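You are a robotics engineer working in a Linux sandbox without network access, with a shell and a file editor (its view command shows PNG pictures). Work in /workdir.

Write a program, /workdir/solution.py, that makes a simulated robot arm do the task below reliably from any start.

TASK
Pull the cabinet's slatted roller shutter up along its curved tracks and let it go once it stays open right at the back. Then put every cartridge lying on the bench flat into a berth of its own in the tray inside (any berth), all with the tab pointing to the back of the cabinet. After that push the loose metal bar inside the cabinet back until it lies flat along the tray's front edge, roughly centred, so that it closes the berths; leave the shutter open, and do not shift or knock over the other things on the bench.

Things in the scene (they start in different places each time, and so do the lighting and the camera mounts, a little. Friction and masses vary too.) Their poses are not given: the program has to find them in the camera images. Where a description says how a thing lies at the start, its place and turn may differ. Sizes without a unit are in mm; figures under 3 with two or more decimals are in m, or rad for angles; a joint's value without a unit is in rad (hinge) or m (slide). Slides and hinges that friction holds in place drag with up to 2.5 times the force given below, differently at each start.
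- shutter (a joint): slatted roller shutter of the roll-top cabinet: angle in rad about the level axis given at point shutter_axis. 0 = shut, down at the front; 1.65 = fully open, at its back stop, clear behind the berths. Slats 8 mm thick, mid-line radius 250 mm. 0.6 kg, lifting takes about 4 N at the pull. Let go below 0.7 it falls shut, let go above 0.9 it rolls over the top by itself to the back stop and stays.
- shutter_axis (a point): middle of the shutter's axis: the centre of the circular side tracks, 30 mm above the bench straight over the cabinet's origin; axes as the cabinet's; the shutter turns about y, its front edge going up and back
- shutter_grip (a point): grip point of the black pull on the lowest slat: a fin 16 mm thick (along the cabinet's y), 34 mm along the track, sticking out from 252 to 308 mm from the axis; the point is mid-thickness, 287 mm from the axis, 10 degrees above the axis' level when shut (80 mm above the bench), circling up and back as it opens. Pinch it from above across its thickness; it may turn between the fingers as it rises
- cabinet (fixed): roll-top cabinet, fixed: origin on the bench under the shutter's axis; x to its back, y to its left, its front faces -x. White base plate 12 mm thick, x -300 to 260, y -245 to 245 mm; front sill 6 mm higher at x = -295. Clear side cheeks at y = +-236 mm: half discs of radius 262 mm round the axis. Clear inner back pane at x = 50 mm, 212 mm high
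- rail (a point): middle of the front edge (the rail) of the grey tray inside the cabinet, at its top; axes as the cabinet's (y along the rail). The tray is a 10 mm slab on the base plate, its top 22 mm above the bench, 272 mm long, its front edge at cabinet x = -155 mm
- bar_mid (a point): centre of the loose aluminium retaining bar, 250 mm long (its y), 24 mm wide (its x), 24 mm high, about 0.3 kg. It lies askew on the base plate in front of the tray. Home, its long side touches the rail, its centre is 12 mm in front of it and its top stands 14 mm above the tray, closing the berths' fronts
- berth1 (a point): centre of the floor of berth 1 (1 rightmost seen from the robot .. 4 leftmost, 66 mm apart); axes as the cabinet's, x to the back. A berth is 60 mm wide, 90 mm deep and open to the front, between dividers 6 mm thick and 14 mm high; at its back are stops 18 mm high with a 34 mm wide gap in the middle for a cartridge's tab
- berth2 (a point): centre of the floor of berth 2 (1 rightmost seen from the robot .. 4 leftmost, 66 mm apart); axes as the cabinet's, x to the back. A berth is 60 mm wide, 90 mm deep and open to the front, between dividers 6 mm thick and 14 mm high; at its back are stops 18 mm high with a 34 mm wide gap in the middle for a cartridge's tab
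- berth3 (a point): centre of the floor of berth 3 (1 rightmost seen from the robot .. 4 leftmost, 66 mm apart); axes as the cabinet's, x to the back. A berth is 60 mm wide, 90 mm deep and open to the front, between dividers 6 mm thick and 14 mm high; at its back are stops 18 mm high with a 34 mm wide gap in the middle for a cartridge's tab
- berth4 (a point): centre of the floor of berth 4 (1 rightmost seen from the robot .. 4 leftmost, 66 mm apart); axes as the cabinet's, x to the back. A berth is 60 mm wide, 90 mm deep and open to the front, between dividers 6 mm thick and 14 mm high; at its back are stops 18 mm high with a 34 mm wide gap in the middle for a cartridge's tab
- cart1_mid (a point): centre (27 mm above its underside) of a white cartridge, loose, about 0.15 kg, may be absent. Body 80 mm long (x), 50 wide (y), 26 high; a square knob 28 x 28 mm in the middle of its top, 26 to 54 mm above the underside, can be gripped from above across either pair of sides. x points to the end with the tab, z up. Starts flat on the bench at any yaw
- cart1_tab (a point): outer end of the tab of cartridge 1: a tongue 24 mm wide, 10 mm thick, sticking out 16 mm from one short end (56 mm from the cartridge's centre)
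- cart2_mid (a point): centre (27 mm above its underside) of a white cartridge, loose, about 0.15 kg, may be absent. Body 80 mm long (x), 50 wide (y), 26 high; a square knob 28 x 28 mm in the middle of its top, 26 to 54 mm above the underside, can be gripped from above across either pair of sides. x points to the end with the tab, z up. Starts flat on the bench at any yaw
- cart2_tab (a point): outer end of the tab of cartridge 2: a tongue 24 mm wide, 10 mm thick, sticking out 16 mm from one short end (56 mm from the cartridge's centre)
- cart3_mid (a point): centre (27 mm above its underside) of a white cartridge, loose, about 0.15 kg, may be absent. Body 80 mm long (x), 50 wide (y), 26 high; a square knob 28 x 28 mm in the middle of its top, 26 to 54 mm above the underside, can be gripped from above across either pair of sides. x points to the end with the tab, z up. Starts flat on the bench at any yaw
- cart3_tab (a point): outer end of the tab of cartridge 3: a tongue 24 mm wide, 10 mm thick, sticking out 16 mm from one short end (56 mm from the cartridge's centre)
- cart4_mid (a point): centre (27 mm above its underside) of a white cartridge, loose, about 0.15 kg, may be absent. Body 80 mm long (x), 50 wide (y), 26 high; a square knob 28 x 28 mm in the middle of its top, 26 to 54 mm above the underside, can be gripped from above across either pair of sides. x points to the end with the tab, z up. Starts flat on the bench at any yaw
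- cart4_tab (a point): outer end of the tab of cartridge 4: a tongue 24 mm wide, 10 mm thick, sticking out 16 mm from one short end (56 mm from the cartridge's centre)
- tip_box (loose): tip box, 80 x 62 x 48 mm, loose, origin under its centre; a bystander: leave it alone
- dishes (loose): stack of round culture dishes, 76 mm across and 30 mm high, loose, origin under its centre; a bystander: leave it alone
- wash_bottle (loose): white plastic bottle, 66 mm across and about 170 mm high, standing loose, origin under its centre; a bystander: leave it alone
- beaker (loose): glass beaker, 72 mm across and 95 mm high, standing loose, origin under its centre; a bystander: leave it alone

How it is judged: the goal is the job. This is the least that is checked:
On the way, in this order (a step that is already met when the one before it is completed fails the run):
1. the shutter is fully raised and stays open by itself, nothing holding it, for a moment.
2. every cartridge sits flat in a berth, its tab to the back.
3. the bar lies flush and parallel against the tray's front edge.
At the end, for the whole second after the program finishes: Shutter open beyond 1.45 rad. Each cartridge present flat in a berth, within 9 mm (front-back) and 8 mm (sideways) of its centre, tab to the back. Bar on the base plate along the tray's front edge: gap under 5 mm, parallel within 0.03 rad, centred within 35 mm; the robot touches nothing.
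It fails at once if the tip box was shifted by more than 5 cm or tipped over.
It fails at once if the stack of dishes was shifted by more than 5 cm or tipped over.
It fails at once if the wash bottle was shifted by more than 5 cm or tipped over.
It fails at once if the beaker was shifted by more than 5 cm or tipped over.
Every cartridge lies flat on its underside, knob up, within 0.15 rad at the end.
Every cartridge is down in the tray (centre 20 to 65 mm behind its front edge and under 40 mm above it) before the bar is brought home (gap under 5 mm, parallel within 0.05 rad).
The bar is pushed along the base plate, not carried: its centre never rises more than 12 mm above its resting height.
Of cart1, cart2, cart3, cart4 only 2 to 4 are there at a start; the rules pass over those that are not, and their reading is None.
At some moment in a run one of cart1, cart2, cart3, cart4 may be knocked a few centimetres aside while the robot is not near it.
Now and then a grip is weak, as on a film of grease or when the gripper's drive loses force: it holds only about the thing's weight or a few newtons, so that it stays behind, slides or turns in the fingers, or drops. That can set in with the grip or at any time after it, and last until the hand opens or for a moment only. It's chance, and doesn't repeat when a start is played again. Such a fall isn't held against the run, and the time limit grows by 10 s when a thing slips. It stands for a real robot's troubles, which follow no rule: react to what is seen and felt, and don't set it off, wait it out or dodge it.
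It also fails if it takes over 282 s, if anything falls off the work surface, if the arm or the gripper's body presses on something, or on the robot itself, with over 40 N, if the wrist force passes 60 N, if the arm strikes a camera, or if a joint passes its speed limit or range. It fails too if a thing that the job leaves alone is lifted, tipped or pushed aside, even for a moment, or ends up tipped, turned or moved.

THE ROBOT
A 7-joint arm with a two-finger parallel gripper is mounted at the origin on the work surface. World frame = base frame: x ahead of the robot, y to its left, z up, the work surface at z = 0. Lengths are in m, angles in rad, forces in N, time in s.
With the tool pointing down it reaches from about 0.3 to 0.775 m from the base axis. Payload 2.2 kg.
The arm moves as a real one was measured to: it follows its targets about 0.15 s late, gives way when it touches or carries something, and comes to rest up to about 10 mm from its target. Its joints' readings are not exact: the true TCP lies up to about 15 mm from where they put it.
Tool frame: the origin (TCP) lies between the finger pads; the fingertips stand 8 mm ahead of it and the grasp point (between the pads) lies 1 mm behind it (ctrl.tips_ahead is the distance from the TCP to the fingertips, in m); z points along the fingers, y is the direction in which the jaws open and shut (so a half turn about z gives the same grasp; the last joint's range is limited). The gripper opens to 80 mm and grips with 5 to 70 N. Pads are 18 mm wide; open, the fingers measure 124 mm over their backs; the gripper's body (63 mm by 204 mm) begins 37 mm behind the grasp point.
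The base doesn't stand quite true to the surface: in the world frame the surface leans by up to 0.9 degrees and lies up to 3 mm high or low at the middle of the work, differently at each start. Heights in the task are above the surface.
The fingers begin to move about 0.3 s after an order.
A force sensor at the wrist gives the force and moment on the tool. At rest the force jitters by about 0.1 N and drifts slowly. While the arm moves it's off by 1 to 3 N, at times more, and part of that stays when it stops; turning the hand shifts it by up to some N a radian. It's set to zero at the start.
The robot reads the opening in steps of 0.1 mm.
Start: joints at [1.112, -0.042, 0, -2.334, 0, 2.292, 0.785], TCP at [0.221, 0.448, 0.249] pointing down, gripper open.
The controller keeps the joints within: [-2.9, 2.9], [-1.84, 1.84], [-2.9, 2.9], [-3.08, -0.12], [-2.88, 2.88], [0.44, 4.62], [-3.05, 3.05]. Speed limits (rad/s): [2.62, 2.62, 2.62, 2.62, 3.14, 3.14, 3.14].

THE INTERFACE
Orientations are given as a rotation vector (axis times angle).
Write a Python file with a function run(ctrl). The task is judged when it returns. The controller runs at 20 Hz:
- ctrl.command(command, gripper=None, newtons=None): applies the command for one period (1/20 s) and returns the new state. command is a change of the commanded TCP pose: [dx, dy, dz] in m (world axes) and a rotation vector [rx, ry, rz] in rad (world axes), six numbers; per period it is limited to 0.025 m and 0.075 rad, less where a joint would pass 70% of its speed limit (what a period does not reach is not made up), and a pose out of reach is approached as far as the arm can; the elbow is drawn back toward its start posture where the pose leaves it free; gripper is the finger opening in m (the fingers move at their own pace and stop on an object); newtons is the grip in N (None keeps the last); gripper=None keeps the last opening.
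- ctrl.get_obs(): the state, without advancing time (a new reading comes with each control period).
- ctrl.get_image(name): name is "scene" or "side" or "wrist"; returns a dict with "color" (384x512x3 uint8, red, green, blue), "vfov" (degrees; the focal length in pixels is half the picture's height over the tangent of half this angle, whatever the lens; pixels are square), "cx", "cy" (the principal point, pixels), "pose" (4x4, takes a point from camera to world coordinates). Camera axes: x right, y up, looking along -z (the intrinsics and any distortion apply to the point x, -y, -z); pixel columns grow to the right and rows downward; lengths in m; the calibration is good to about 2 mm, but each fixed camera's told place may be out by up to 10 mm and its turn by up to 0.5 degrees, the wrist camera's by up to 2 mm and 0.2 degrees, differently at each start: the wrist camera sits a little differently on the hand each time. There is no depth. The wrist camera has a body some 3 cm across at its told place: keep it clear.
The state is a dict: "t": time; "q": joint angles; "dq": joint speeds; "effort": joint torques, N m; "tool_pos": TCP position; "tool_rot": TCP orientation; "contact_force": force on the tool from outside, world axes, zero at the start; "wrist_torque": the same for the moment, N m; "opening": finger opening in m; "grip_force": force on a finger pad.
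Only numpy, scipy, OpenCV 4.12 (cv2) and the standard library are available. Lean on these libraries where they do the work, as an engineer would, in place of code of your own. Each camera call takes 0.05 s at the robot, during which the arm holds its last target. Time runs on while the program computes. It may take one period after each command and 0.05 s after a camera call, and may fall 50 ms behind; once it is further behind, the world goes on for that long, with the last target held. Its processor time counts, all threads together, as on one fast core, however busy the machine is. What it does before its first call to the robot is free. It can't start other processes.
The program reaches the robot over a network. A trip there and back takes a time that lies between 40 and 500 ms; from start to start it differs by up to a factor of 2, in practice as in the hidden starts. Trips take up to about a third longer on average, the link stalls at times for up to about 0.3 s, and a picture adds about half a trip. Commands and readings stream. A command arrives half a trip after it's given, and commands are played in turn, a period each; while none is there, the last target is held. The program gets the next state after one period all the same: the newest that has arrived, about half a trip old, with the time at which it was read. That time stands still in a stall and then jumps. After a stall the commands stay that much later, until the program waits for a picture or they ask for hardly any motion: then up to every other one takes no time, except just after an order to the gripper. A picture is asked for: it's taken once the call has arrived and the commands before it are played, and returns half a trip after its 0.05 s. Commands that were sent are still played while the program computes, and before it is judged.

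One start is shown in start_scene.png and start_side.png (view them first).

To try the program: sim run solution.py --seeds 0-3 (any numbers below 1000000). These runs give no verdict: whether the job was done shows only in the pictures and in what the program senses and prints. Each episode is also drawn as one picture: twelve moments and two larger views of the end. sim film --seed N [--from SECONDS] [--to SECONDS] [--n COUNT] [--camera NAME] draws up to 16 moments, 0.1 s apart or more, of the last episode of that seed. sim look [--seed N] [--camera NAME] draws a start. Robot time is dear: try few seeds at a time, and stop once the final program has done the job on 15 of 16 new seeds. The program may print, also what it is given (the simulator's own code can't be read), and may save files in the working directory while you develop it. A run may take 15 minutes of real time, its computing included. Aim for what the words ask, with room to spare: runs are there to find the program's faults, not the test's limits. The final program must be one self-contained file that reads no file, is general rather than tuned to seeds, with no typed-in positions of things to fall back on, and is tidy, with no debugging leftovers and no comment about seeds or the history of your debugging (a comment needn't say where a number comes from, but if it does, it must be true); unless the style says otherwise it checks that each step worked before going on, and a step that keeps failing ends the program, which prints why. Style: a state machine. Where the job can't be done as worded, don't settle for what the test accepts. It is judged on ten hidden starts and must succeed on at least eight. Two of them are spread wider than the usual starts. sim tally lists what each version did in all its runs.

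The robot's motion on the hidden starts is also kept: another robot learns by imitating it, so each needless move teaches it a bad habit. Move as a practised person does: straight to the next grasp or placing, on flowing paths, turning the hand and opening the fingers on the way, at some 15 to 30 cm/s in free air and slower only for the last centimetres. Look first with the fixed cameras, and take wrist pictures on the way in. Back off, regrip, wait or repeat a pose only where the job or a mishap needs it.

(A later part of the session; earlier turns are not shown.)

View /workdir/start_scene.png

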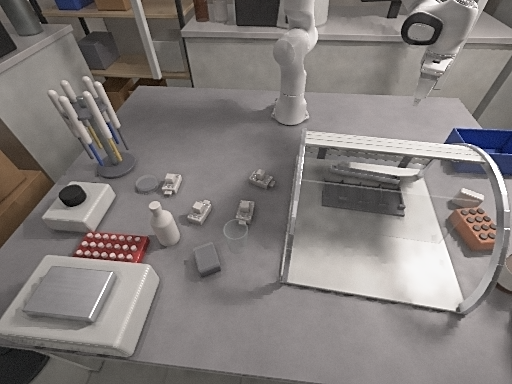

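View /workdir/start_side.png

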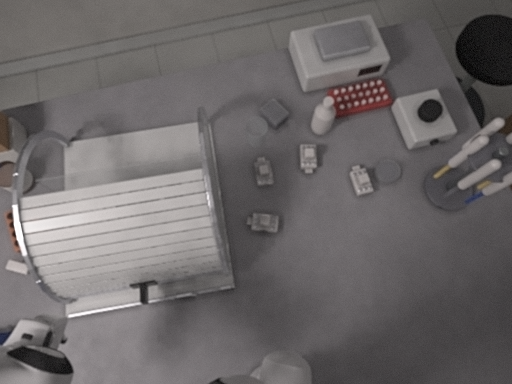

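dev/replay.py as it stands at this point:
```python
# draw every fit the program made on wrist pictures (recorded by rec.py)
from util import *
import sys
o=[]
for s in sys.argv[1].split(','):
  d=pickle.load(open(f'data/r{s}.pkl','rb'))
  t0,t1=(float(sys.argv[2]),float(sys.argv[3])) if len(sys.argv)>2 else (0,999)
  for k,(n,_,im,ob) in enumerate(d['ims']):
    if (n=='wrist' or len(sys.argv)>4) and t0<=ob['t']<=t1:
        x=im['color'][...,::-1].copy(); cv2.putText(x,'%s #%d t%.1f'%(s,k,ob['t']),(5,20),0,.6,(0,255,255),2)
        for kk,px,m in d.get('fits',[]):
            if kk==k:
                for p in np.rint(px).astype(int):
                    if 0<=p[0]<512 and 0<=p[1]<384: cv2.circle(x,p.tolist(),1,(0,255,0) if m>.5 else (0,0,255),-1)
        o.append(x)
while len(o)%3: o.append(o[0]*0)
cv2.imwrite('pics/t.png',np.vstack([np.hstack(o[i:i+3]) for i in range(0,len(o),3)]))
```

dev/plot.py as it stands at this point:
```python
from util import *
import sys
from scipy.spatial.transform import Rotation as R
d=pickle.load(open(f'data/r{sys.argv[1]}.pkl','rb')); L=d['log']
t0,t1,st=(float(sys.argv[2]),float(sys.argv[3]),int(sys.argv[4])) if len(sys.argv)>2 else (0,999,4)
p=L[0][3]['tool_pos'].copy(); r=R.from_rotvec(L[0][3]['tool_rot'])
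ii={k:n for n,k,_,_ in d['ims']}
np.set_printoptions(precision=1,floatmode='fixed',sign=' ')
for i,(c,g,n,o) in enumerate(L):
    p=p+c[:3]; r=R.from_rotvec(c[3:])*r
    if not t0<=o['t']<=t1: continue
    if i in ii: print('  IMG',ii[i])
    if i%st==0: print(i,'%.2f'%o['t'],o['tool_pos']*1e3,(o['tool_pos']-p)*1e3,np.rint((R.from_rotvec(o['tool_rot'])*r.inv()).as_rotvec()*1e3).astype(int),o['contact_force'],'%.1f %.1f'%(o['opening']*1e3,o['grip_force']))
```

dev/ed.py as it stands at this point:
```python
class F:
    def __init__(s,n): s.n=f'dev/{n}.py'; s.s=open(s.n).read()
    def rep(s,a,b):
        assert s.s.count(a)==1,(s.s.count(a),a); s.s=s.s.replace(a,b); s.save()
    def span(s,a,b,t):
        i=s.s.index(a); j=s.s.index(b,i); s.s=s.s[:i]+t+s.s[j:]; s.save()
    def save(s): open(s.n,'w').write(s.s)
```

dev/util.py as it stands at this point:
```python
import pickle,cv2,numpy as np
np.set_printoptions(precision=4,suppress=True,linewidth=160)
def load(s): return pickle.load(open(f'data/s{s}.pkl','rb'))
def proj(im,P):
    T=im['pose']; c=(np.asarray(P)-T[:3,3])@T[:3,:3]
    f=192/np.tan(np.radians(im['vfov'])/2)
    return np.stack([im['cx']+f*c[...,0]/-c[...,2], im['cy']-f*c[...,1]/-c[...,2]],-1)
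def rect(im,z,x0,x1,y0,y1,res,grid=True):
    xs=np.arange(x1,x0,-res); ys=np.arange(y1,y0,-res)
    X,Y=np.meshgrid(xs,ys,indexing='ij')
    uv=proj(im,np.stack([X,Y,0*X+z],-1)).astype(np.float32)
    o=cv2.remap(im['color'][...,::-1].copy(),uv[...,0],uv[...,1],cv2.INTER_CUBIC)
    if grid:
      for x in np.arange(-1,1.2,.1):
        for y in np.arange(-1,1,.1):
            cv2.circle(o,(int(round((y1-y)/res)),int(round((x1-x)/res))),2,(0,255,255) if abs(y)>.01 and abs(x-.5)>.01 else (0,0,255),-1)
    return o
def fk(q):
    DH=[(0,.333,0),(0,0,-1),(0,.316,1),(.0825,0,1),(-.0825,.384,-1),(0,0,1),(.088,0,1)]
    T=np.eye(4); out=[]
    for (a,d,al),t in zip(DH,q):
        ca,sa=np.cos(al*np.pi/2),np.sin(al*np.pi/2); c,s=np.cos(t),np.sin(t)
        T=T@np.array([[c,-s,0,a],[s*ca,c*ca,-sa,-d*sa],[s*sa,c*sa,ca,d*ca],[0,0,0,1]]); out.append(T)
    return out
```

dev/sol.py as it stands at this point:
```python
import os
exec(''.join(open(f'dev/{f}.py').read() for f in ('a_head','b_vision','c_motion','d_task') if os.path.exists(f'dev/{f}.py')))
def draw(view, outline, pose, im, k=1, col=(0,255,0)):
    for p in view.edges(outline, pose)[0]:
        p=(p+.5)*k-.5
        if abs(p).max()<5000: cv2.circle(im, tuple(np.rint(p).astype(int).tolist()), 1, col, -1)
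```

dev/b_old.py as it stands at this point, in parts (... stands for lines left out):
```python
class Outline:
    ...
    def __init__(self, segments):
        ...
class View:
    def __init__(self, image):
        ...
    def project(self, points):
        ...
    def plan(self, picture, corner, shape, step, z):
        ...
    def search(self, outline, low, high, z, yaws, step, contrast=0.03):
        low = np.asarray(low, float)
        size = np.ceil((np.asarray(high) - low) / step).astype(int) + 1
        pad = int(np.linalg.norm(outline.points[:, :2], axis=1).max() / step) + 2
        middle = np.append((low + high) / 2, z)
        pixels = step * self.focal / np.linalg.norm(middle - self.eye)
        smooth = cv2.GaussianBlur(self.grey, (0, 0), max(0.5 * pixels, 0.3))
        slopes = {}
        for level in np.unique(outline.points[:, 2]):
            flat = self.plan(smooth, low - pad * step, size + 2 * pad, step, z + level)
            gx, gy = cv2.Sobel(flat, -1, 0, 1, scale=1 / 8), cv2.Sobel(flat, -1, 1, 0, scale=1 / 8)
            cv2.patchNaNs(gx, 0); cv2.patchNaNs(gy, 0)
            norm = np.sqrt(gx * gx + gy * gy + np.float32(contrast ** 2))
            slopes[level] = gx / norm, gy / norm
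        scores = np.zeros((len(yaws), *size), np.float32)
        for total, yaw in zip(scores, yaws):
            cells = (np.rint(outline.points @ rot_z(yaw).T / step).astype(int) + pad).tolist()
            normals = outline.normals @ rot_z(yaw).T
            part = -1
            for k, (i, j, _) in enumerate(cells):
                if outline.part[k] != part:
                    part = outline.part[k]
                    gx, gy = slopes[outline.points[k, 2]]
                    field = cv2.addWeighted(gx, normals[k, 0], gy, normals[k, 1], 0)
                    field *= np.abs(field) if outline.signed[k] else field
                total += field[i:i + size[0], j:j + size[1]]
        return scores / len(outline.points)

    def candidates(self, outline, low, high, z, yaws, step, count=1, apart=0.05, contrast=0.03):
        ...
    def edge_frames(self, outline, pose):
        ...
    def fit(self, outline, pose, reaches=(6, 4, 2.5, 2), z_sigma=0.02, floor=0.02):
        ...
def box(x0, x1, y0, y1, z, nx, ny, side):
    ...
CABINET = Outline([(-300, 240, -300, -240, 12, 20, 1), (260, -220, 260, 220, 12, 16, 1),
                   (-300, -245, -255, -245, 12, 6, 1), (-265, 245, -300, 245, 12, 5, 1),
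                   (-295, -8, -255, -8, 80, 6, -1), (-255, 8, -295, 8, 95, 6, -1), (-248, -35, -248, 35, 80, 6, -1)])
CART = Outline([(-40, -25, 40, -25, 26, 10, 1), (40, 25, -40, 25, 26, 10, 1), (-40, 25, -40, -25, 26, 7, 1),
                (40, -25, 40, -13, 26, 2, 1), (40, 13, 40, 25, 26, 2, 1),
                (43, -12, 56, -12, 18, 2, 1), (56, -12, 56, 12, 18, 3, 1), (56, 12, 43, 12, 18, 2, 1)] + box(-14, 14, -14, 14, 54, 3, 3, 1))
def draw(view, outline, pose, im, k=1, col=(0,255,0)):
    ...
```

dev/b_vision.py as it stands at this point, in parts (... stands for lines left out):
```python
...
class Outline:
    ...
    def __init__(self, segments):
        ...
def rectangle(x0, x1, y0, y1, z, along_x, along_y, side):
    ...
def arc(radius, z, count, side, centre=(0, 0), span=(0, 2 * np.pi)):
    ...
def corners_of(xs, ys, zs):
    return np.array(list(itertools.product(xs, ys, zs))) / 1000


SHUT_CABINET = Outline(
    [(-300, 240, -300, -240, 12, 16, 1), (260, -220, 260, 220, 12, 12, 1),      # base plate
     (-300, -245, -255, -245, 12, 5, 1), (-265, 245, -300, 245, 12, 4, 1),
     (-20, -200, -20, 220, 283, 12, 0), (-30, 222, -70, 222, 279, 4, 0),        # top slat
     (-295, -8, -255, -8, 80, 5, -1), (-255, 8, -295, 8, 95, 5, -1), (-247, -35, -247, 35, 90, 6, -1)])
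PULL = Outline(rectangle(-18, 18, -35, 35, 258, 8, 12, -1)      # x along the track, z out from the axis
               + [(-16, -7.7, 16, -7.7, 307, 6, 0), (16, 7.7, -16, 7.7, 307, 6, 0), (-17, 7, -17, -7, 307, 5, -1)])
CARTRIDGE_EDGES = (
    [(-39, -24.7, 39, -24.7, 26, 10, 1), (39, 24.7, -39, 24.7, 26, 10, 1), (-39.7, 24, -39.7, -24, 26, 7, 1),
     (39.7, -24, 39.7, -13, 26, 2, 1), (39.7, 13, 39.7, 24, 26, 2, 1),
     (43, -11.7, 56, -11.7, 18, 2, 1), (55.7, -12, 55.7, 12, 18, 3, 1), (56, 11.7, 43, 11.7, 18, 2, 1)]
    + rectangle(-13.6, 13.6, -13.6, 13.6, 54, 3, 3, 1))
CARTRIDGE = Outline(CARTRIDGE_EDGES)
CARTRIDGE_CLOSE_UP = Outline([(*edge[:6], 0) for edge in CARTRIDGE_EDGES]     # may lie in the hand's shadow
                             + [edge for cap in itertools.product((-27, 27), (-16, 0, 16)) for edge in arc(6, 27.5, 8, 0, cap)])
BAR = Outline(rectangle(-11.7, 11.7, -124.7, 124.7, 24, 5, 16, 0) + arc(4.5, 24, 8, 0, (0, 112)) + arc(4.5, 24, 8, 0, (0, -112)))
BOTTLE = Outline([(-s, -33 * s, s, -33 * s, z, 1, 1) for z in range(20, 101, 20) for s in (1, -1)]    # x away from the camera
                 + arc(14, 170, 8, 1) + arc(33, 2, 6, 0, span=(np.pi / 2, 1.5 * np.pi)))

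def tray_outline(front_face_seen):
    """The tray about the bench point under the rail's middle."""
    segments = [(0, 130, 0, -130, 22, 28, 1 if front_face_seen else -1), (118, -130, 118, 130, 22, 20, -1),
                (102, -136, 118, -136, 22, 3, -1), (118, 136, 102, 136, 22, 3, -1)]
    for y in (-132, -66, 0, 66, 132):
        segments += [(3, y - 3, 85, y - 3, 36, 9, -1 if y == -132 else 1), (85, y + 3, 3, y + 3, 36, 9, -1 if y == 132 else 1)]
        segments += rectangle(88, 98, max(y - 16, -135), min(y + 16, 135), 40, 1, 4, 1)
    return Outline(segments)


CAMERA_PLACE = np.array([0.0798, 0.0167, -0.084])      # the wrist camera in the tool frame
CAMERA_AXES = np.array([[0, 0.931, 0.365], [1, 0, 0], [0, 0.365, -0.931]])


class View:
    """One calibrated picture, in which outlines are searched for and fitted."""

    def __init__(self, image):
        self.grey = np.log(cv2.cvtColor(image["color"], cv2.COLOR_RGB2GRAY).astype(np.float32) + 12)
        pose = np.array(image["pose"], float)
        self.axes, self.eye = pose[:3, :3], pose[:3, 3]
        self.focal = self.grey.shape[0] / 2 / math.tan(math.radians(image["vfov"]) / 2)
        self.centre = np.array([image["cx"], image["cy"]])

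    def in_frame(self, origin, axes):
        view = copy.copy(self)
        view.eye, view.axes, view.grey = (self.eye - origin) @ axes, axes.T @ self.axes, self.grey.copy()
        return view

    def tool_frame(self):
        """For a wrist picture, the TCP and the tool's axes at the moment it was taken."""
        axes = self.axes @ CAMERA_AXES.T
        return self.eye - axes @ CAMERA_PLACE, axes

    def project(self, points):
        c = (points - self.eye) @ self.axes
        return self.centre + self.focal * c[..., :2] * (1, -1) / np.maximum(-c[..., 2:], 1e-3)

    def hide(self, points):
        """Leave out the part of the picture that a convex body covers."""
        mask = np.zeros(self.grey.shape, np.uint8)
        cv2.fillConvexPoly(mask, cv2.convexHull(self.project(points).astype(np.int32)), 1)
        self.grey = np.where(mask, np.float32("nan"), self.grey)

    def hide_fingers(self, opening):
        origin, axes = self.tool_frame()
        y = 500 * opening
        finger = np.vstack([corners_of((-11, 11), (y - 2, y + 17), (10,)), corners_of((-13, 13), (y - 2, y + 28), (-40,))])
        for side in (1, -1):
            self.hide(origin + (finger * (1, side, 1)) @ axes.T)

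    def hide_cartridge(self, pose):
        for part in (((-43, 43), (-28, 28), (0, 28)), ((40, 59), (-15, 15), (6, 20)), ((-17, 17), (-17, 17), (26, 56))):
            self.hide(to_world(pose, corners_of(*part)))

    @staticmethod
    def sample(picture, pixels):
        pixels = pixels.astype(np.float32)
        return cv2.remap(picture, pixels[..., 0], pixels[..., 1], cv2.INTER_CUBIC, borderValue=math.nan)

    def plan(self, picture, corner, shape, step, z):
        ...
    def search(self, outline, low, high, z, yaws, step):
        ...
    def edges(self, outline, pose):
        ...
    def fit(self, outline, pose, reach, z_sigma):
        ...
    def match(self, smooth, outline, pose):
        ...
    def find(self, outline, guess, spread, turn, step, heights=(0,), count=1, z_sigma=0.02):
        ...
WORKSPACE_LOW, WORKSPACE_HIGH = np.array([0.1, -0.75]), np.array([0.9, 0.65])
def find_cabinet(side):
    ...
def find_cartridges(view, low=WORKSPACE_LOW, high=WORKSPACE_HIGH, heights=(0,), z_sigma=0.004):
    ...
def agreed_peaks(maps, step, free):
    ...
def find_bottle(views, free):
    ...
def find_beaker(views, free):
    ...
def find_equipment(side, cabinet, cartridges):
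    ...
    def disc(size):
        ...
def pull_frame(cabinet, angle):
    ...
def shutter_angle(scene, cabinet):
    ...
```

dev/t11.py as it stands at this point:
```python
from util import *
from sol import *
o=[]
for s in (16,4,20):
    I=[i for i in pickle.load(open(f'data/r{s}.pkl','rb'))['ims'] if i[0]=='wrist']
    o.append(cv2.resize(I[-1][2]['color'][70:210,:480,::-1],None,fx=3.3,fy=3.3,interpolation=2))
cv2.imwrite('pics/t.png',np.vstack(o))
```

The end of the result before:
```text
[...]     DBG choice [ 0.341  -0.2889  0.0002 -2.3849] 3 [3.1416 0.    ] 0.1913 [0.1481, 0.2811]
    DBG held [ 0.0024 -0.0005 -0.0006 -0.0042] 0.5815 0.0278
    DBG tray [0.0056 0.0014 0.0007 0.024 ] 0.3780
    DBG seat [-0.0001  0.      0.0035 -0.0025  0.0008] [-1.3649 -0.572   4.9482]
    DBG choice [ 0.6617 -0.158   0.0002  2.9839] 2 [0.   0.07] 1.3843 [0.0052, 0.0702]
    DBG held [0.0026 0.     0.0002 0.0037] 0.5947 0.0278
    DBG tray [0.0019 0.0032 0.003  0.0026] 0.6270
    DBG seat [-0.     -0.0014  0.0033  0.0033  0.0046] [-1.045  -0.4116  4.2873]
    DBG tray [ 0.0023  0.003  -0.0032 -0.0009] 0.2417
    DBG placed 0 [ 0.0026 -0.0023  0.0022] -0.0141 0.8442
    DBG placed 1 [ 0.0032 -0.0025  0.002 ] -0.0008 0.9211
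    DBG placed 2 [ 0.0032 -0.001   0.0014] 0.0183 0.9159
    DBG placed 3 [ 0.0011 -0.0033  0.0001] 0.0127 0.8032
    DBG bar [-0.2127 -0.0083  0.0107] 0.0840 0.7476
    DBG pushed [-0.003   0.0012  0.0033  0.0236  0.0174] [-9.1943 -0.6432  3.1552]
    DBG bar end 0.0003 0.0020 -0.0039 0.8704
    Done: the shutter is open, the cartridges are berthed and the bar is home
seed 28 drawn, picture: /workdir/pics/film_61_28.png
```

```bash
cd /workdir; python3 dev/replay.py 0 15 82; cp pics/t.png pics/t0.png; python3 dev/replay.py 7 10 46; cp pics/t.png pics/t1.png; grep -E "grip|cart " data/o{0,7,44}.txt; python3 dev/plot.py 7 19 24 2
```

View /workdir/pics/t0.png

View /workdir/pics/t1.png

```text
data/o0.txt:    DBG cart [ 0.0099 -0.0095  0.0054  0.012 ] 0.8764
data/o0.txt:    DBG grip [ 0.0015 -0.0006  0.0003 -0.0028  0.0036] 0.0278 40.0028 [-0.8271 -0.3102  1.9516]
data/o0.txt:    DBG cart [-0.0004 -0.0038  0.0071 -0.0008] 0.8677
data/o0.txt:    DBG grip [ 0.0014 -0.0011  0.0003 -0.0024  0.0007] 0.0278 39.9981 [-0.0257  0.6482  0.919 ]
data/o0.txt:    DBG cart [ 0.0013 -0.0018  0.0075  0.0049] 0.9220
data/o0.txt:    DBG grip [ 0.0013 -0.0005  0.001   0.0014  0.0002] 0.0278 39.9994 [-0.2627  0.7815  0.4764]
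data/o0.txt:    DBG cart [ 0.0024 -0.0041  0.0088 -0.0012] 0.8561
data/o0.txt:    DBG grip [ 0.0014 -0.0009 -0.0002 -0.0001  0.0001] 0.0278 39.9763 [-0.2502 -0.5078  1.5621]
data/o0.txt:    DBG cart [0.0024 0.0044 0.0021 0.0175] 0.6455
data/o0.txt:    DBG cart [ 0.0025  0.0035  0.0024 -0.0177] 0.7257
data/o0.txt:    DBG grip [ 0.0022  0.0014  0.0036  0.0046 -0.0056] 0.0278 40.7800 [-1.404   2.2037  4.9191]
data/o7.txt:    DBG cart [ 0.0059 -0.0104  0.0051  0.0157] 0.9223
data/o7.txt:    DBG grip [ 0.0025  0.0002  0.0007 -0.0051  0.0106] 0.0278 39.8768 [ 0.2146 -0.1811 -0.2083]
data/o7.txt:    DBG cart [-0.0014 -0.0025  0.0082  0.0081] 0.8390
data/o7.txt:    DBG grip [ 0.0021 -0.0004 -0.0004  0.0012 -0.0032] 0.0278 39.9248 [-0.4096  0.5559 -0.0704]
data/o7.txt:    DBG cart [-0.0013 -0.0009 -0.0008  0.0047] 0.7633
data/o7.txt:    DBG grip [0.001  0.0014 0.0012 0.0088 0.0036] 0.0278 39.7944 [0.2402 0.1512 0.5432]
data/o44.txt:    DBG cart [-0.0024  0.0003  0.0067  0.0182] 0.8592
data/o44.txt:    DBG grip [ 0.0023 -0.0006 -0.0056 -0.0058 -0.0066] 0.0278 39.7087 [-1.0845  0.7131  3.2134]
data/o44.txt:    DBG cart [ 0.0048 -0.0007  0.0053 -0.0048] 0.9044
data/o44.txt:    DBG grip [ 0.0031 -0.0004 -0.0039 -0.0055  0.0079] 0.0279 39.6833 [-0.7235  1.0824  2.7447]
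data/o44.txt:    DBG cart [ 0.0041 -0.001   0.0043  0.0402] 0.8733
data/o44.txt:    DBG grip [ 0.0015 -0.0005 -0.0021  0.0143  0.0034] 0.0278 39.9933 [-0.6063  0.1722  1.5057]
data/o44.txt:    DBG cart [ 0.0048 -0.0023  0.0038 -0.0017] 0.6795
data/o44.txt:    DBG grip [ 0.002  -0.0042  0.004   0.0017 -0.0153] 0.0277 39.9839 [-0.7454  0.1894  4.4109]
330 19.07 [ 483.1  222.1  159.1] [-28.8 -11.1  19.0] [ 13  -2 -94] [ 0.8  1.1 -1.2] 27.9 20.8
332 19.18 [ 496.7  229.2  148.6] [-15.3  -3.9   8.7] [ 14  -3 -60] [ 1.9 -0.3 -2.6] 27.9 20.8
  IMG wrist
334 19.62 [ 510.6  235.5  137.5] [-1.4  2.8 -0.9] [ 18  -4 -24] [-0.8  0.1 -1.2] 27.9 20.8
336 19.71 [ 510.6  235.6  137.5] [-2.3  5.4  6.6] [ 18  -4 -25] [-0.8  0.1 -1.3] 27.9 20.8
338 19.80 [ 510.6  235.5  137.5] [-3.0  7.7 15.4] [ 18  -4 -26] [-0.9  0.1 -1.4] 27.9 20.8
340 19.93 [ 510.9  234.0  136.3] [-2.9  6.7 22.1] [ 17  -3 -26] [-0.4  1.0 -0.7] 27.9 20.8
342 20.02 [ 510.3  231.0  131.4] [-3.4  3.7 24.2] [ 14   5 -25] [-0.4 -0.1 -1.0] 27.9 20.8
344 20.11 [ 508.8  227.7  123.5] [-4.3  0.3 22.5] [ 16  13 -28] [-1.1  0.8 -0.2] 27.9 20.8
346 20.22 [ 507.9  226.1  113.9] [-5.1 -1.2 18.5] [ 18  20 -31] [ 0.2  1.6 -1.2] 27.9 20.8
348 20.32 [ 506.9  226.6  105.6] [-6.2 -0.7 15.2] [ 19  25 -33] [-1.1 -0.0 -1.2] 27.9 20.8
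350 20.41 [ 506.1  227.2  100.6] [-7.3  0.1 14.7] [ 19  27 -32] [-0.9  0.9 -1.9] 27.9 20.8
352 20.52 [ 505.7  227.5   95.0] [-8.0  0.8 13.0] [ 18  27 -30] [-0.9 -0.1 -1.5] 27.9 20.8
354 20.62 [ 505.9  227.4   90.6] [-8.1  0.9 12.2] [ 16  26 -29] [-0.7 -0.7 -1.7] 27.9 20.8
356 20.72 [ 506.3  227.0   86.9] [-8.0  0.7 11.7] [ 15  25 -28] [-0.8  0.0 -1.4] 27.9 20.8
358 20.82 [ 506.7  226.6   83.0] [-7.7  0.4 10.6] [ 13  24 -27] [-0.2  0.2 -0.6] 27.9 20.8
360 20.92 [ 507.1  226.3   79.5] [-7.4  0.1  8.7] [ 12  23 -26] [-0.7  0.3 -0.8] 27.9 20.8
362 21.02 [ 507.4  226.1   76.4] [-7.0 -0.0  6.8] [ 10  23 -24] [-0.4  0.5 -1.4] 27.9 20.8
364 21.12 [ 507.6  226.1   73.8] [-6.8 -0.1  5.4] [ 10  23 -23] [-0.9  0.1 -0.8] 27.9 20.8
366 21.22 [ 508.0  226.1   72.9] [-6.5 -0.0  5.0] [  9  22 -23] [-0.6 -0.0 -0.0] 27.9 20.8
  IMG side
368 21.57 [ 508.2  226.2   72.8] [-6.3  0.0  5.0] [  7  21 -21] [-1.2 -0.4  1.8] 27.9 20.8
370 21.66 [ 508.2  226.2   72.6] [-6.2 -0.0  4.8] [  7  21 -21] [-0.3  0.3  0.1] 30.6 0.0
372 21.82 [ 508.4  226.0   71.3] [-6.3 -0.2  2.6] [  7  20 -21] [-0.4 -0.3  0.2] 41.3 0.0
374 21.93 [ 508.5  225.9   71.0] [-7.0 -0.2 -2.0] [  6  20 -20] [-0.5  0.2 -0.0] 41.9 0.0
376 22.02 [ 508.7  226.0   71.2] [ -8.8  -0.0 -11.1] [  6  20 -20] [-0.7  0.1  0.2] 42.0 0.0
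378 22.12 [ 509.9  226.4   71.9] [-10.8   0.6 -27.4] [  7  18 -20] [-0.7 -0.4 -0.6] 42.0 0.0
380 22.23 [ 513.3  227.4   74.3] [ -8.7   3.9 -48.7] [ 10  16 -16] [-1.4  0.9 -0.1] 42.7 0.0
382 22.31 [ 518.7  228.7   79.2] [ -3.8  10.9 -70.5] [14 16 -8] [-0.3 -0.6 -0.7] 46.9 0.0
384 22.43 [ 526.0  229.7   96.2] [  3.0  20.1 -79.8] [ 18  19   2] [ 1.6 -0.8 -0.9] 47.9 0.0
386 22.53 [ 530.8  227.5  123.6] [  6.8  28.2 -77.7] [ 18  24  11] [-0.3 -0.3  0.4] 48.0 0.0
388 22.62 [ 533.3  222.7  151.1] [  8.1  35.9 -74.5] [ 17  31  19] [-0.0 -0.2  0.8] 48.0 0.0
390 22.73 [ 534.7  214.5  180.3] [  7.9  42.3 -68.4] [ 16  36  22] [ 0.4  0.0 -0.0] 48.0 0.0
392 22.83 [ 535.0  202.6  208.5] [  6.4  47.0 -61.5] [ 17  41  22] [-0.1  1.3  2.2] 48.0 0.0
394 22.93 [ 535.6  190.1  230.3] [  4.8  53.2 -59.0] [ 20  47  24] [-0.9  0.9  0.5] 48.0 0.0
396 23.02 [ 537.0  174.1  252.8] [  3.5  58.0 -53.4] [ 21  52  26] [-0.9 -0.4 -2.2] 48.0 0.0
398 23.12 [ 538.8  156.0  273.8] [  2.1  62.6 -46.3] [ 23  56  28] [-1.1  0.4  0.2] 48.0 0.0
400 23.21 [ 540.5  139.4  289.9] [  0.1  70.4 -40.6] [ 25  62  32] [ 0.6  2.3  1.3] 48.0 0.0
402 23.33 [ 543.4  112.0  310.6] [ -1.4  68.4 -26.4] [ 26  59  30] [-0.9  0.2 -1.9] 48.0 0.0
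404 23.43 [ 546.2   87.8  323.5] [ -3.7  70.3 -16.0] [ 27  61  31] [ 0.1  0.6  0.3] 48.0 0.0
406 23.52 [ 548.2   64.2  331.9] [-7.4 72.7 -5.9] [ 28  69  32] [ 0.3  0.9  0.9] 48.0 0.0
408 23.63 [ 550.0   35.4  337.8] [-12.1  69.3   5.2] [ 28  81  29] [-0.8 -0.7  2.1] 48.0 0.0
410 23.73 [ 553.2    8.7  339.2] [-15.8  67.2  15.1] [ 29  88  27] [-0.2  1.1  0.6] 48.0 0.0
412 23.81 [555.8 -10.8 337.9] [-20.7  70.9  25.0] [ 32  92  30] [-0.0  1.3 -0.9] 48.0 0.0
414 23.92 [559.3 -38.0 333.2] [-25.1  65.9  33.6] [ 34  85  26] [-0.9 -0.1  0.0] 48.0 0.0
```

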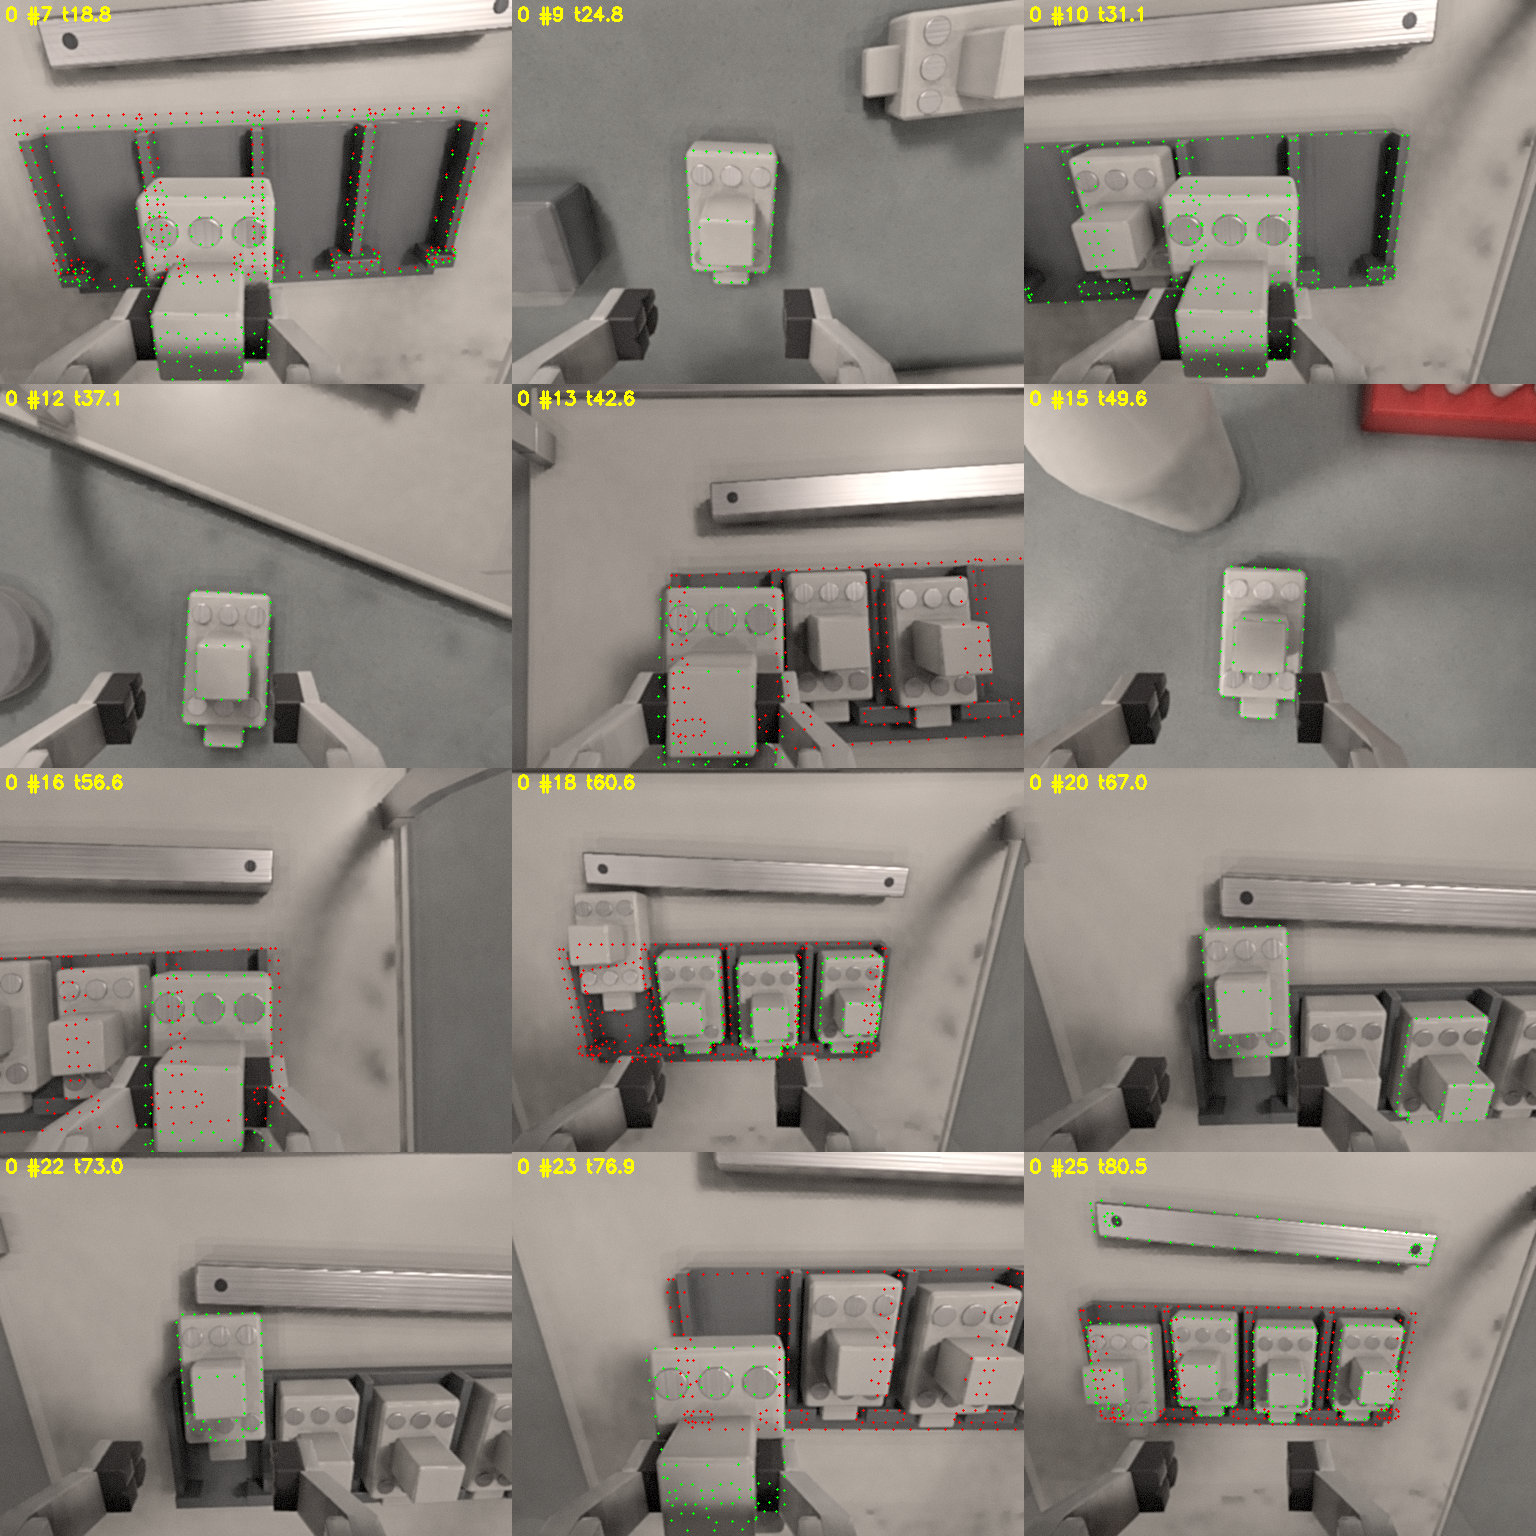

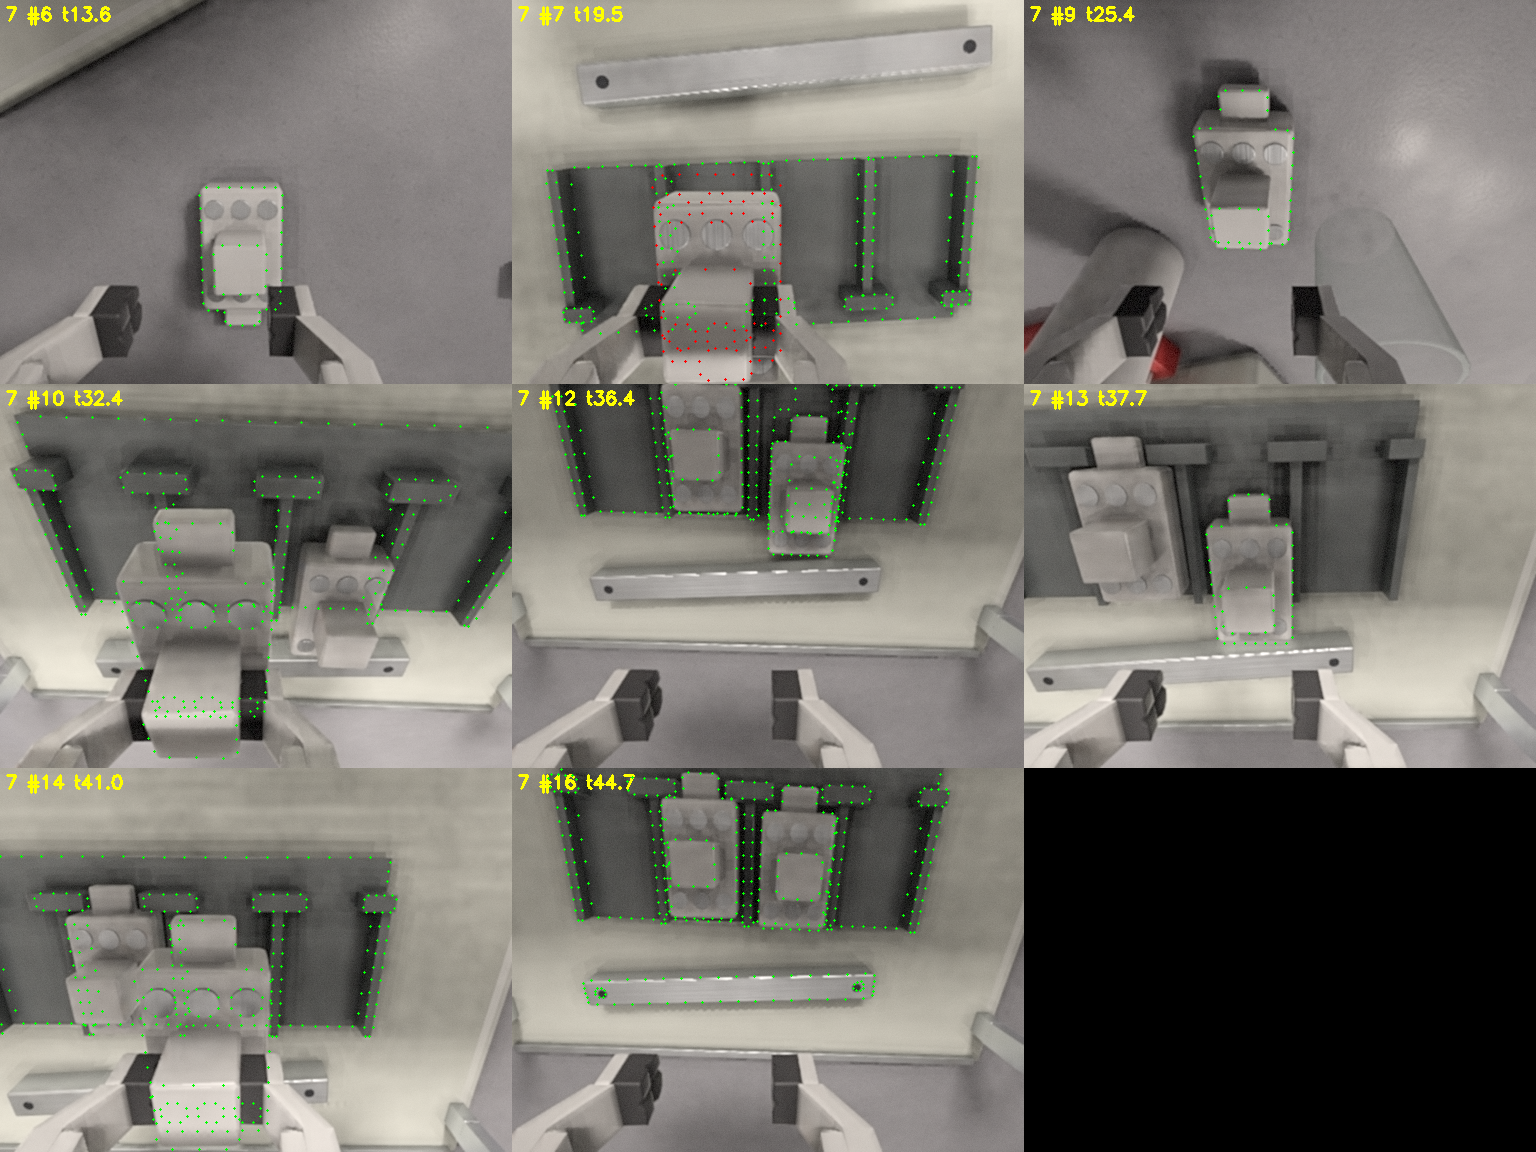

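```bash
cd /workdir; PYTHONPATH=dev python3 - <<'E'
from ed import F
v=F('b_vision')
v.rep("        self.parts = np.split(np.arange(len(rows)), np.cumsum([segment[5] for segment in segments])[:-1])",'''        self.segment = np.repeat(np.arange(len(segments)), [segment[5] for segment in segments])

    def only(self, keep):
        part = copy.copy(self)
        part.points, part.normals, part.signed, part.segment = (
            values[keep] for values in (self.points, self.normals, self.signed, self.segment))
        return part''')
v.rep("            for part in outline.parts:","            for part in parts:")
v.rep("        for total, yaw in zip(scores, yaws):","        parts = np.split(np.arange(len(outline.points)), np.flatnonzero(np.diff(outline.segment)) + 1)\n        for total, yaw in zip(scores, yaws):")
v.span("    def hide_cartridge","    @staticmethod",'''    def visible(self, outline, pose, cartridges, margin=-0.001):
        """The part of a placed outline that is in the picture and behind none of the cartridges, grown by `margin`."""
        points = to_world(pose, outline.points)
        around = self.project(points)[:, None] + np.array([(3, 3), (3, -3), (-3, 3), (-3, -3)])
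        keep = np.isfinite(self.sample(self.grey, around)).all(axis=1)
        for cartridge in cartridges:
            start = to_local(cartridge, points)
            ray = to_local(cartridge, self.eye) - start + 1e-9
            for low, high in CARTRIDGE_BOXES:
                crossings = np.sort([(low - margin - start) / ray, (high + margin - start) / ray], axis=0)
                keep &= np.maximum(crossings[0].max(axis=1), 0) > crossings[1].min(axis=1)
        return outline.only(keep) if keep.sum() > 10 else outline

''')
v.rep("CARTRIDGE = Outline(CARTRIDGE_EDGES)","CARTRIDGE_BOXES = np.array([((-40, -25, 0), (40, 25, 26)), ((38, -12, 8), (56, 12, 18)), ((-14, -14, 24), (14, 14, 54))]) / 1000\nCARTRIDGE = Outline(CARTRIDGE_EDGES)")
v.span("    segments = [(0, 130","    for y in (-132","""    segments = [(121, -130, 121, 130, 22, 24, 0), (104, -136, 121, -136, 22, 3, 0), (121, 136, 104, 136, 22, 3, 0)]
    if ex < -15:
        segments += [(0, 130, 0, -130, 22, 16, 0), (0, 130, 0, -130, 12, 24, 0)]
    else:
        segments.append((0, 130, 0, -130, 22, 32, -1))
""")
E
cat > dev/t19.py <<'E'
from util import *
from sol import *
import sys,re,time
o=[];D=[]
for s in sys.argv[1:]:
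    I=pickle.load(open(f'data/r{s}.pkl','rb'))['ims']; cab=find_cabinet(View(I[0][2]))[0]; me=WristView(load(s)['wrist'],np.zeros(3)).measure_mount_error()
    k=next(k for k,i in enumerate(I) if i[0]=='wrist' and i[3]['t']>2)
    v=WristView(I[k][2],me); org,ax=pull_frame(cab,0); off=v.in_frame(org,ax).find(PULL,np.zeros(4),.04,0,.0015,np.linspace(-.024,.024,7),2)[0][0]; cab[:3]+=ax@off[:3]
    rail0=np.append(to_world(cab,(RAIL_X,0,0)),cab[3])
    seat=[k for k,i in enumerate(I) if i[0]=='wrist' and i[3]['t']>15 and to_local(cab,i[3]['tool_pos'])[1]>-.15 and (i[3]['opening']<.04 or i[3]['tool_pos'][2]>.175)]; done=set(); first=True
    bp=lambda i:np.append(to_world(cab,BERTHS[i]),cab[3])
    for k in seat:
        v=WristView(I[k][2],me); v.hide_fingers(I[k][3]['opening']); t,a=v.tcp,v.tool; y=math.atan2(a[0,1],-a[1,1]); im=I[k][2]['color'][...,::-1].copy()
        g=np.array([0,0,.041,round((y-cab[3])/np.pi*4)*np.pi/4,round(math.asin(a[2,0])/.07)*.07]); txt=''
        if I[k][3]['opening']<.04:
            b=np.abs(to_local(cab,I[k][3]['tool_pos'])[1]-BERTHS[:,1]).argmin(); R=[]
            for tl in (-.2,-.1,0,.1,.2):
                A=a@hand_axes(g+[0,0,0,0,tl]).T; w=v.in_frame(t,A); e=np.append(-g[:3],0); O=w.visible(CARTRIDGE_CLOSE_UP,e,[e])
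                R.append((*w.find(O,e,.006,0,.001,(-.006,-.003,0,.003),2,z_sigma=.004)[0],A,w,O))
            h,m,A,w,O=max(R,key=lambda r:r[1]); draw(w,O,h,im,1,(0,0,255)); txt='%s %s'%(np.round((h-e)[:3]*1e3),np.round([r[1] for r in R],2))
            occ=[np.append(t+A@h[:3],math.atan2(A[1,0],A[0,0]))]+[bp(i) for i in done-{b}]; done.add(b)
        else:
            occ=[bp(i) for i in done]
            for p in occ:
                r=v.find(v.visible(CARTRIDGE,p,occ),p,.012,.1,.002,z_sigma=.005)[0]; txt+=' %.2f/%.2f'%(r[1],v.fit(v.visible(CARTRIDGE_CLOSE_UP,r[0],[r[0]]),r[0],2,.005)[1])
        rail=np.append(to_world(cab,(RAIL_X,0,0)),cab[3]); O=v.visible(tray_outline(to_local(rail,v.eye)),rail,occ,.001); t0=time.time()
        if first: rail=v.find(O,rail,.021,.025,.0015,(-.005,0,.005),2,.005)[0][0]; O=v.visible(tray_outline(to_local(rail,v.eye)),rail,occ,.001)
        R=v.find(O,rail,.006,.012,.001,(-.003,0,.003),3,.001); p,mm=R[0]
        if first: cab=np.append(to_world(p,(-RAIL_X,0,0)),p[3])
        first=False; print('%2s %2d %+.1f %+.2f'%(s,k,*g[3:]),'tray %5.1f %5.1f %5.1f %3d'%tuple((p-rail0)*1e3),'%.2f n%3d %.2fs'%(mm,len(O.points),time.time()-t0),txt)
        draw(v,O,p,im); cv2.putText(im,f'{s} {k}',(5,20),0,.7,(0,255,255),2); cv2.imwrite(f'pics/f_{s}_{k}.png',im)
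    print()
E
python3 dev/t19.py 3 4 16 20 33 43 44 0 7 28
```

```text
 3  7 -3.1 +0.00 tray   2.2  -6.6   2.3   7 0.78 n175 0.10s [-2. -0. -6.] [0.57 0.74 0.79 0.76 0.72]
 3 11 -3.1 +0.00 tray  -1.6  -5.7   1.7   8 0.69 n130 0.05s [-2. -0. -2.] [0.67 0.72 0.75 0.72 0.75]
 3 15 +0.0 +0.00 tray   0.9  -6.5   4.6   0 0.81 n 74 0.04s [ 1.  0. -7.] [0.72 0.69 0.82 0.81 0.75]
 3 19 +1.6 +0.14 tray   1.9  -2.9   5.1  -2 0.88 n 50 0.05s [-1. -4. -6.] [0.73 0.76 0.85 0.8  0.73]
 3 21 +0.0 +0.00 tray   2.3  -4.0   4.7   2 0.77 n131 0.06s  0.90/0.83 0.96/0.82 0.96/0.79 0.96/0.84

 4  6 +3.1 +0.00 tray   0.5  -6.7  -1.3  12 0.78 n168 0.09s [ 3.  0. -3.] [0.56 0.57 0.63 0.59 0.57]
 4  9 +0.0 +0.00 tray   1.2  -6.6  -0.7   8 0.83 n173 0.06s [-0.  0. -1.] [0.63 0.68 0.75 0.75 0.66]
 4 14 +1.6 +0.00 tray  -1.8  -8.4   2.1   6 0.60 n 87 0.04s [ 0. -4. -2.] [0.51 0.62 0.66 0.41 0.57]
 4 17 +1.6 +0.49 tray   1.7  -5.4  -1.5   4 0.84 n 46 0.05s [-0.  1.  1.] [0.58 0.67 0.7  0.73 0.62]
 4 19 +0.0 +0.00 tray   1.3  -4.6   0.9   3 0.72 n134 0.03s  0.91/0.76 0.95/0.74 0.91/0.69 0.91/0.69

16  6 +1.6 +0.00 tray   0.3  -8.2  -1.4  -1 0.83 n 97 0.05s [-0.  2. -2.] [0.59 0.67 0.8  0.78 0.62]
16  9 +3.1 +0.28 tray   1.7  -8.9  -4.1  -1 0.76 n141 0.03s [-3. -1.  0.] [0.71 0.71 0.72 0.73 0.71]
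16 10 +3.1 +0.28 tray   1.1  -9.2  -3.7  -3 0.80 n154 0.03s [-2. -1. -3.] [0.69 0.69 0.77 0.73 0.74]
16 13 +1.6 -0.28 tray   3.4  -6.9  -1.1   3 0.82 n 73 0.03s [-0. -5. -3.] [0.57 0.61 0.68 0.57 0.55]
16 14 +1.6 -0.28 tray   2.6  -6.7  -1.4  -2 0.76 n 65 0.03s [-1. -5. -3.] [0.57 0.71 0.67 0.6  0.57]
16 16 +0.0 +0.00 tray   2.4  -7.1  -1.2  -2 0.66 n123 0.03s  0.78/0.86 0.96/0.77 0.90/0.84

20  6 +3.1 +0.00 tray   2.8  -8.4   0.9   3 0.80 n159 0.08s [-0.  0. -2.] [0.59 0.69 0.77 0.75 0.73]
20  9 +0.0 +0.00 tray   2.8  -8.1   0.8  -1 0.78 n166 0.04s [ 1. -0. -3.] [0.62 0.64 0.76 0.74 0.72]
20 10 +0.0 +0.00 tray   2.4  -8.0   1.2  -4 0.79 n160 0.04s [ 2. -0. -1.] [0.58 0.68 0.74 0.75 0.7 ]
20 13 +1.6 +0.00 tray   0.4  -9.8   3.6  10 0.63 n 90 0.03s [-0. -3. -2.] [0.6  0.66 0.71 0.67 0.64]
20 15 +0.0 +0.00 tray   3.0  -6.7   2.8  -1 0.77 n146 0.04s  0.96/0.87 0.95/0.79 0.89/0.74
20 17 +0.0 +0.00 tray   2.6  -6.5   3.2   0 0.74 n126 0.03s  0.96/0.83 0.96/0.78 0.87/0.76
20 19 +0.0 +0.00 tray   2.6  -6.6   3.2   2 0.75 n128 0.03s  0.95/0.83 0.95/0.77 0.89/0.77

33  6 +3.1 +0.00 tray   1.5  -6.0  -0.9  11 0.86 n133 0.07s [ 2. -0.  0.] [0.68 0.75 0.81 0.75 0.76]
33  9 +3.1 +0.00 tray   0.2  -6.7  -1.7  10 0.82 n170 0.05s [ 5. -0.  1.] [0.65 0.69 0.79 0.77 0.74]
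33 12 +0.8 +0.49 tray   1.5  -3.0  -0.7   9 0.91 n 55 0.03s [-2. -2. -3.] [0.62 0.69 0.81 0.71 0.72]
33 14 +0.0 +0.07 tray   1.3  -4.5  -0.7   5 0.83 n156 0.05s  0.95/0.74 0.88/0.77 0.91/0.76

43  6 +0.0 +0.00 tray   1.8  -7.0   0.6   8 0.77 n167 0.07s [-3.  0. -0.] [0.7  0.75 0.81 0.8  0.76]
43  9 +0.0 +0.00 tray   5.3  -3.8   3.4  -6 0.74 n104 0.03s [-4.  1. -0.] [0.75 0.77 0.82 0.79 0.69]
43 12 -3.1 +0.00 tray   0.7  -6.9  -1.2  15 0.83 n126 0.04s [ 3. -0. -2.] [0.65 0.79 0.79 0.76 0.68]
43 15 +2.4 +0.56 tray   1.6  -8.4  -2.8   7 0.83 n 43 0.03s [ 1. -0. -1.] [0.45 0.43 0.58 0.72 0.58]
43 16 +2.4 +0.56 tray   1.1  -8.5  -2.5   4 0.85 n 50 0.03s [ 2. -0.  0.] [0.44 0.62 0.64 0.72 0.59]
43 18 -3.1 +0.07 tray   2.5  -6.8   3.0  13 0.75 n154 0.04s  0.65/0.52 0.90/0.81 0.93/0.83 0.93/0.81

44  7 -3.1 -0.07 tray  -0.3  -8.4   1.5  -5 0.68 n182 0.07s [-1. -1.  4.] [0.64 0.66 0.7  0.73 0.69]
44 10 -3.1 +0.00 tray   5.4  -7.1  -1.2  16 0.69 n117 0.04s [ 2. -1.  4.] [0.7  0.69 0.72 0.68 0.64]
44 13 +1.6 +0.35 tray   1.9  -5.1  -1.6 -15 0.83 n 31 0.03s [-0. -0. -1.] [0.69 0.73 0.71 0.68 0.62]
44 16 +1.6 -0.42 tray   2.4  -7.9   1.8   0 0.71 n 37 0.03s [-0. -6. -3.] [0.55 0.57 0.68 0.63 0.58]
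44 18 +0.0 +0.00 tray   3.0  -7.4   1.6  -2 0.74 n100 0.03s  0.95/0.86 0.96/0.81 0.81/0.77 0.91/0.87

 0  7 +3.1 +0.00 tray   0.0  -5.9   0.6  13 0.78 n185 0.08s [-2. -0.  3.] [0.62 0.66 0.77 0.83 0.8 ]
 0 10 +3.1 +0.00 tray   1.2  -5.4   1.1  13 0.80 n114 0.04s [-2. -0.  3.] [0.61 0.69 0.78 0.85 0.82]
 0 13 +3.1 +0.42 tray  -1.5  -8.6  -2.1  10 0.89 n 89 0.02s [-3. -0.  8.] [0.78 0.8  0.81 0.76 0.82]
 0 16 +3.1 +0.35 tray   2.0  -7.8   0.8   8 0.94 n 37 0.02s [ 4. -1. -1.] [0.72 0.72 0.72 0.7  0.69]
 0 18 +3.1 +0.00 tray   0.9  -6.3   2.7  10 0.76 n150 0.04s  0.39/0.37 0.92/0.84 0.93/0.87 0.91/0.83
 0 23 +3.1 -0.07 tray  -1.5  -5.7   0.1  15 0.82 n106 0.03s [-2.  0.  2.] [0.58 0.61 0.66 0.7  0.78]
 0 25 +3.1 +0.00 tray   0.6  -6.1   2.8  12 0.75 n179 0.06s  0.62/0.58 0.90/0.82 0.92/0.84 0.92/0.85

 7  7 +3.1 +0.21 tray   2.1  -6.0   0.7   3 0.86 n164 0.11s [ 2.  0. -0.] [0.68 0.61 0.7  0.69 0.69]
 7 10 +0.0 -0.28 tray   2.1  -6.3   0.5   7 0.79 n146 0.05s [1. 1. 0.] [0.59 0.59 0.62 0.58 0.55]
 7 12 +0.0 -0.07 tray   3.2  -4.4   1.6   7 0.87 n133 0.04s  0.55/0.47 0.95/0.72
 7 14 +0.0 +0.07 tray   0.3  -5.8  -2.2   8 0.79 n132 0.04s [-2.  0.  1.] [0.64 0.68 0.71 0.62 0.6 ]
 7 16 +0.0 +0.00 tray   2.6  -3.9   2.7   5 0.80 n181 0.05s  0.95/0.75 0.96/0.74

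28  7 +3.1 +0.00 tray   2.1  -5.7   1.0   7 0.82 n171 0.12s [-1.  0.  1.] [0.66 0.67 0.73 0.66 0.67]
28 10 +0.0 +0.00 tray   1.1  -6.6  -2.0   5 0.82 n 77 0.05s [-1. -0.  3.] [0.67 0.72 0.75 0.78 0.7 ]
28 13 +3.1 +0.00 tray   0.2  -4.4   1.4  -5 0.77 n 79 0.04s [ 2. -0.  0.] [0.67 0.69 0.76 0.68 0.66]
28 16 +0.0 +0.07 tray   3.1  -5.4   3.5   8 0.83 n106 0.05s [3. 0. 0.] [0.67 0.68 0.7  0.65 0.65]
28 18 +0.0 +0.07 tray   4.0  -5.1   3.8   6 0.81 n142 0.05s  0.92/0.81 0.92/0.80 0.92/0.80 0.87/0.74
```

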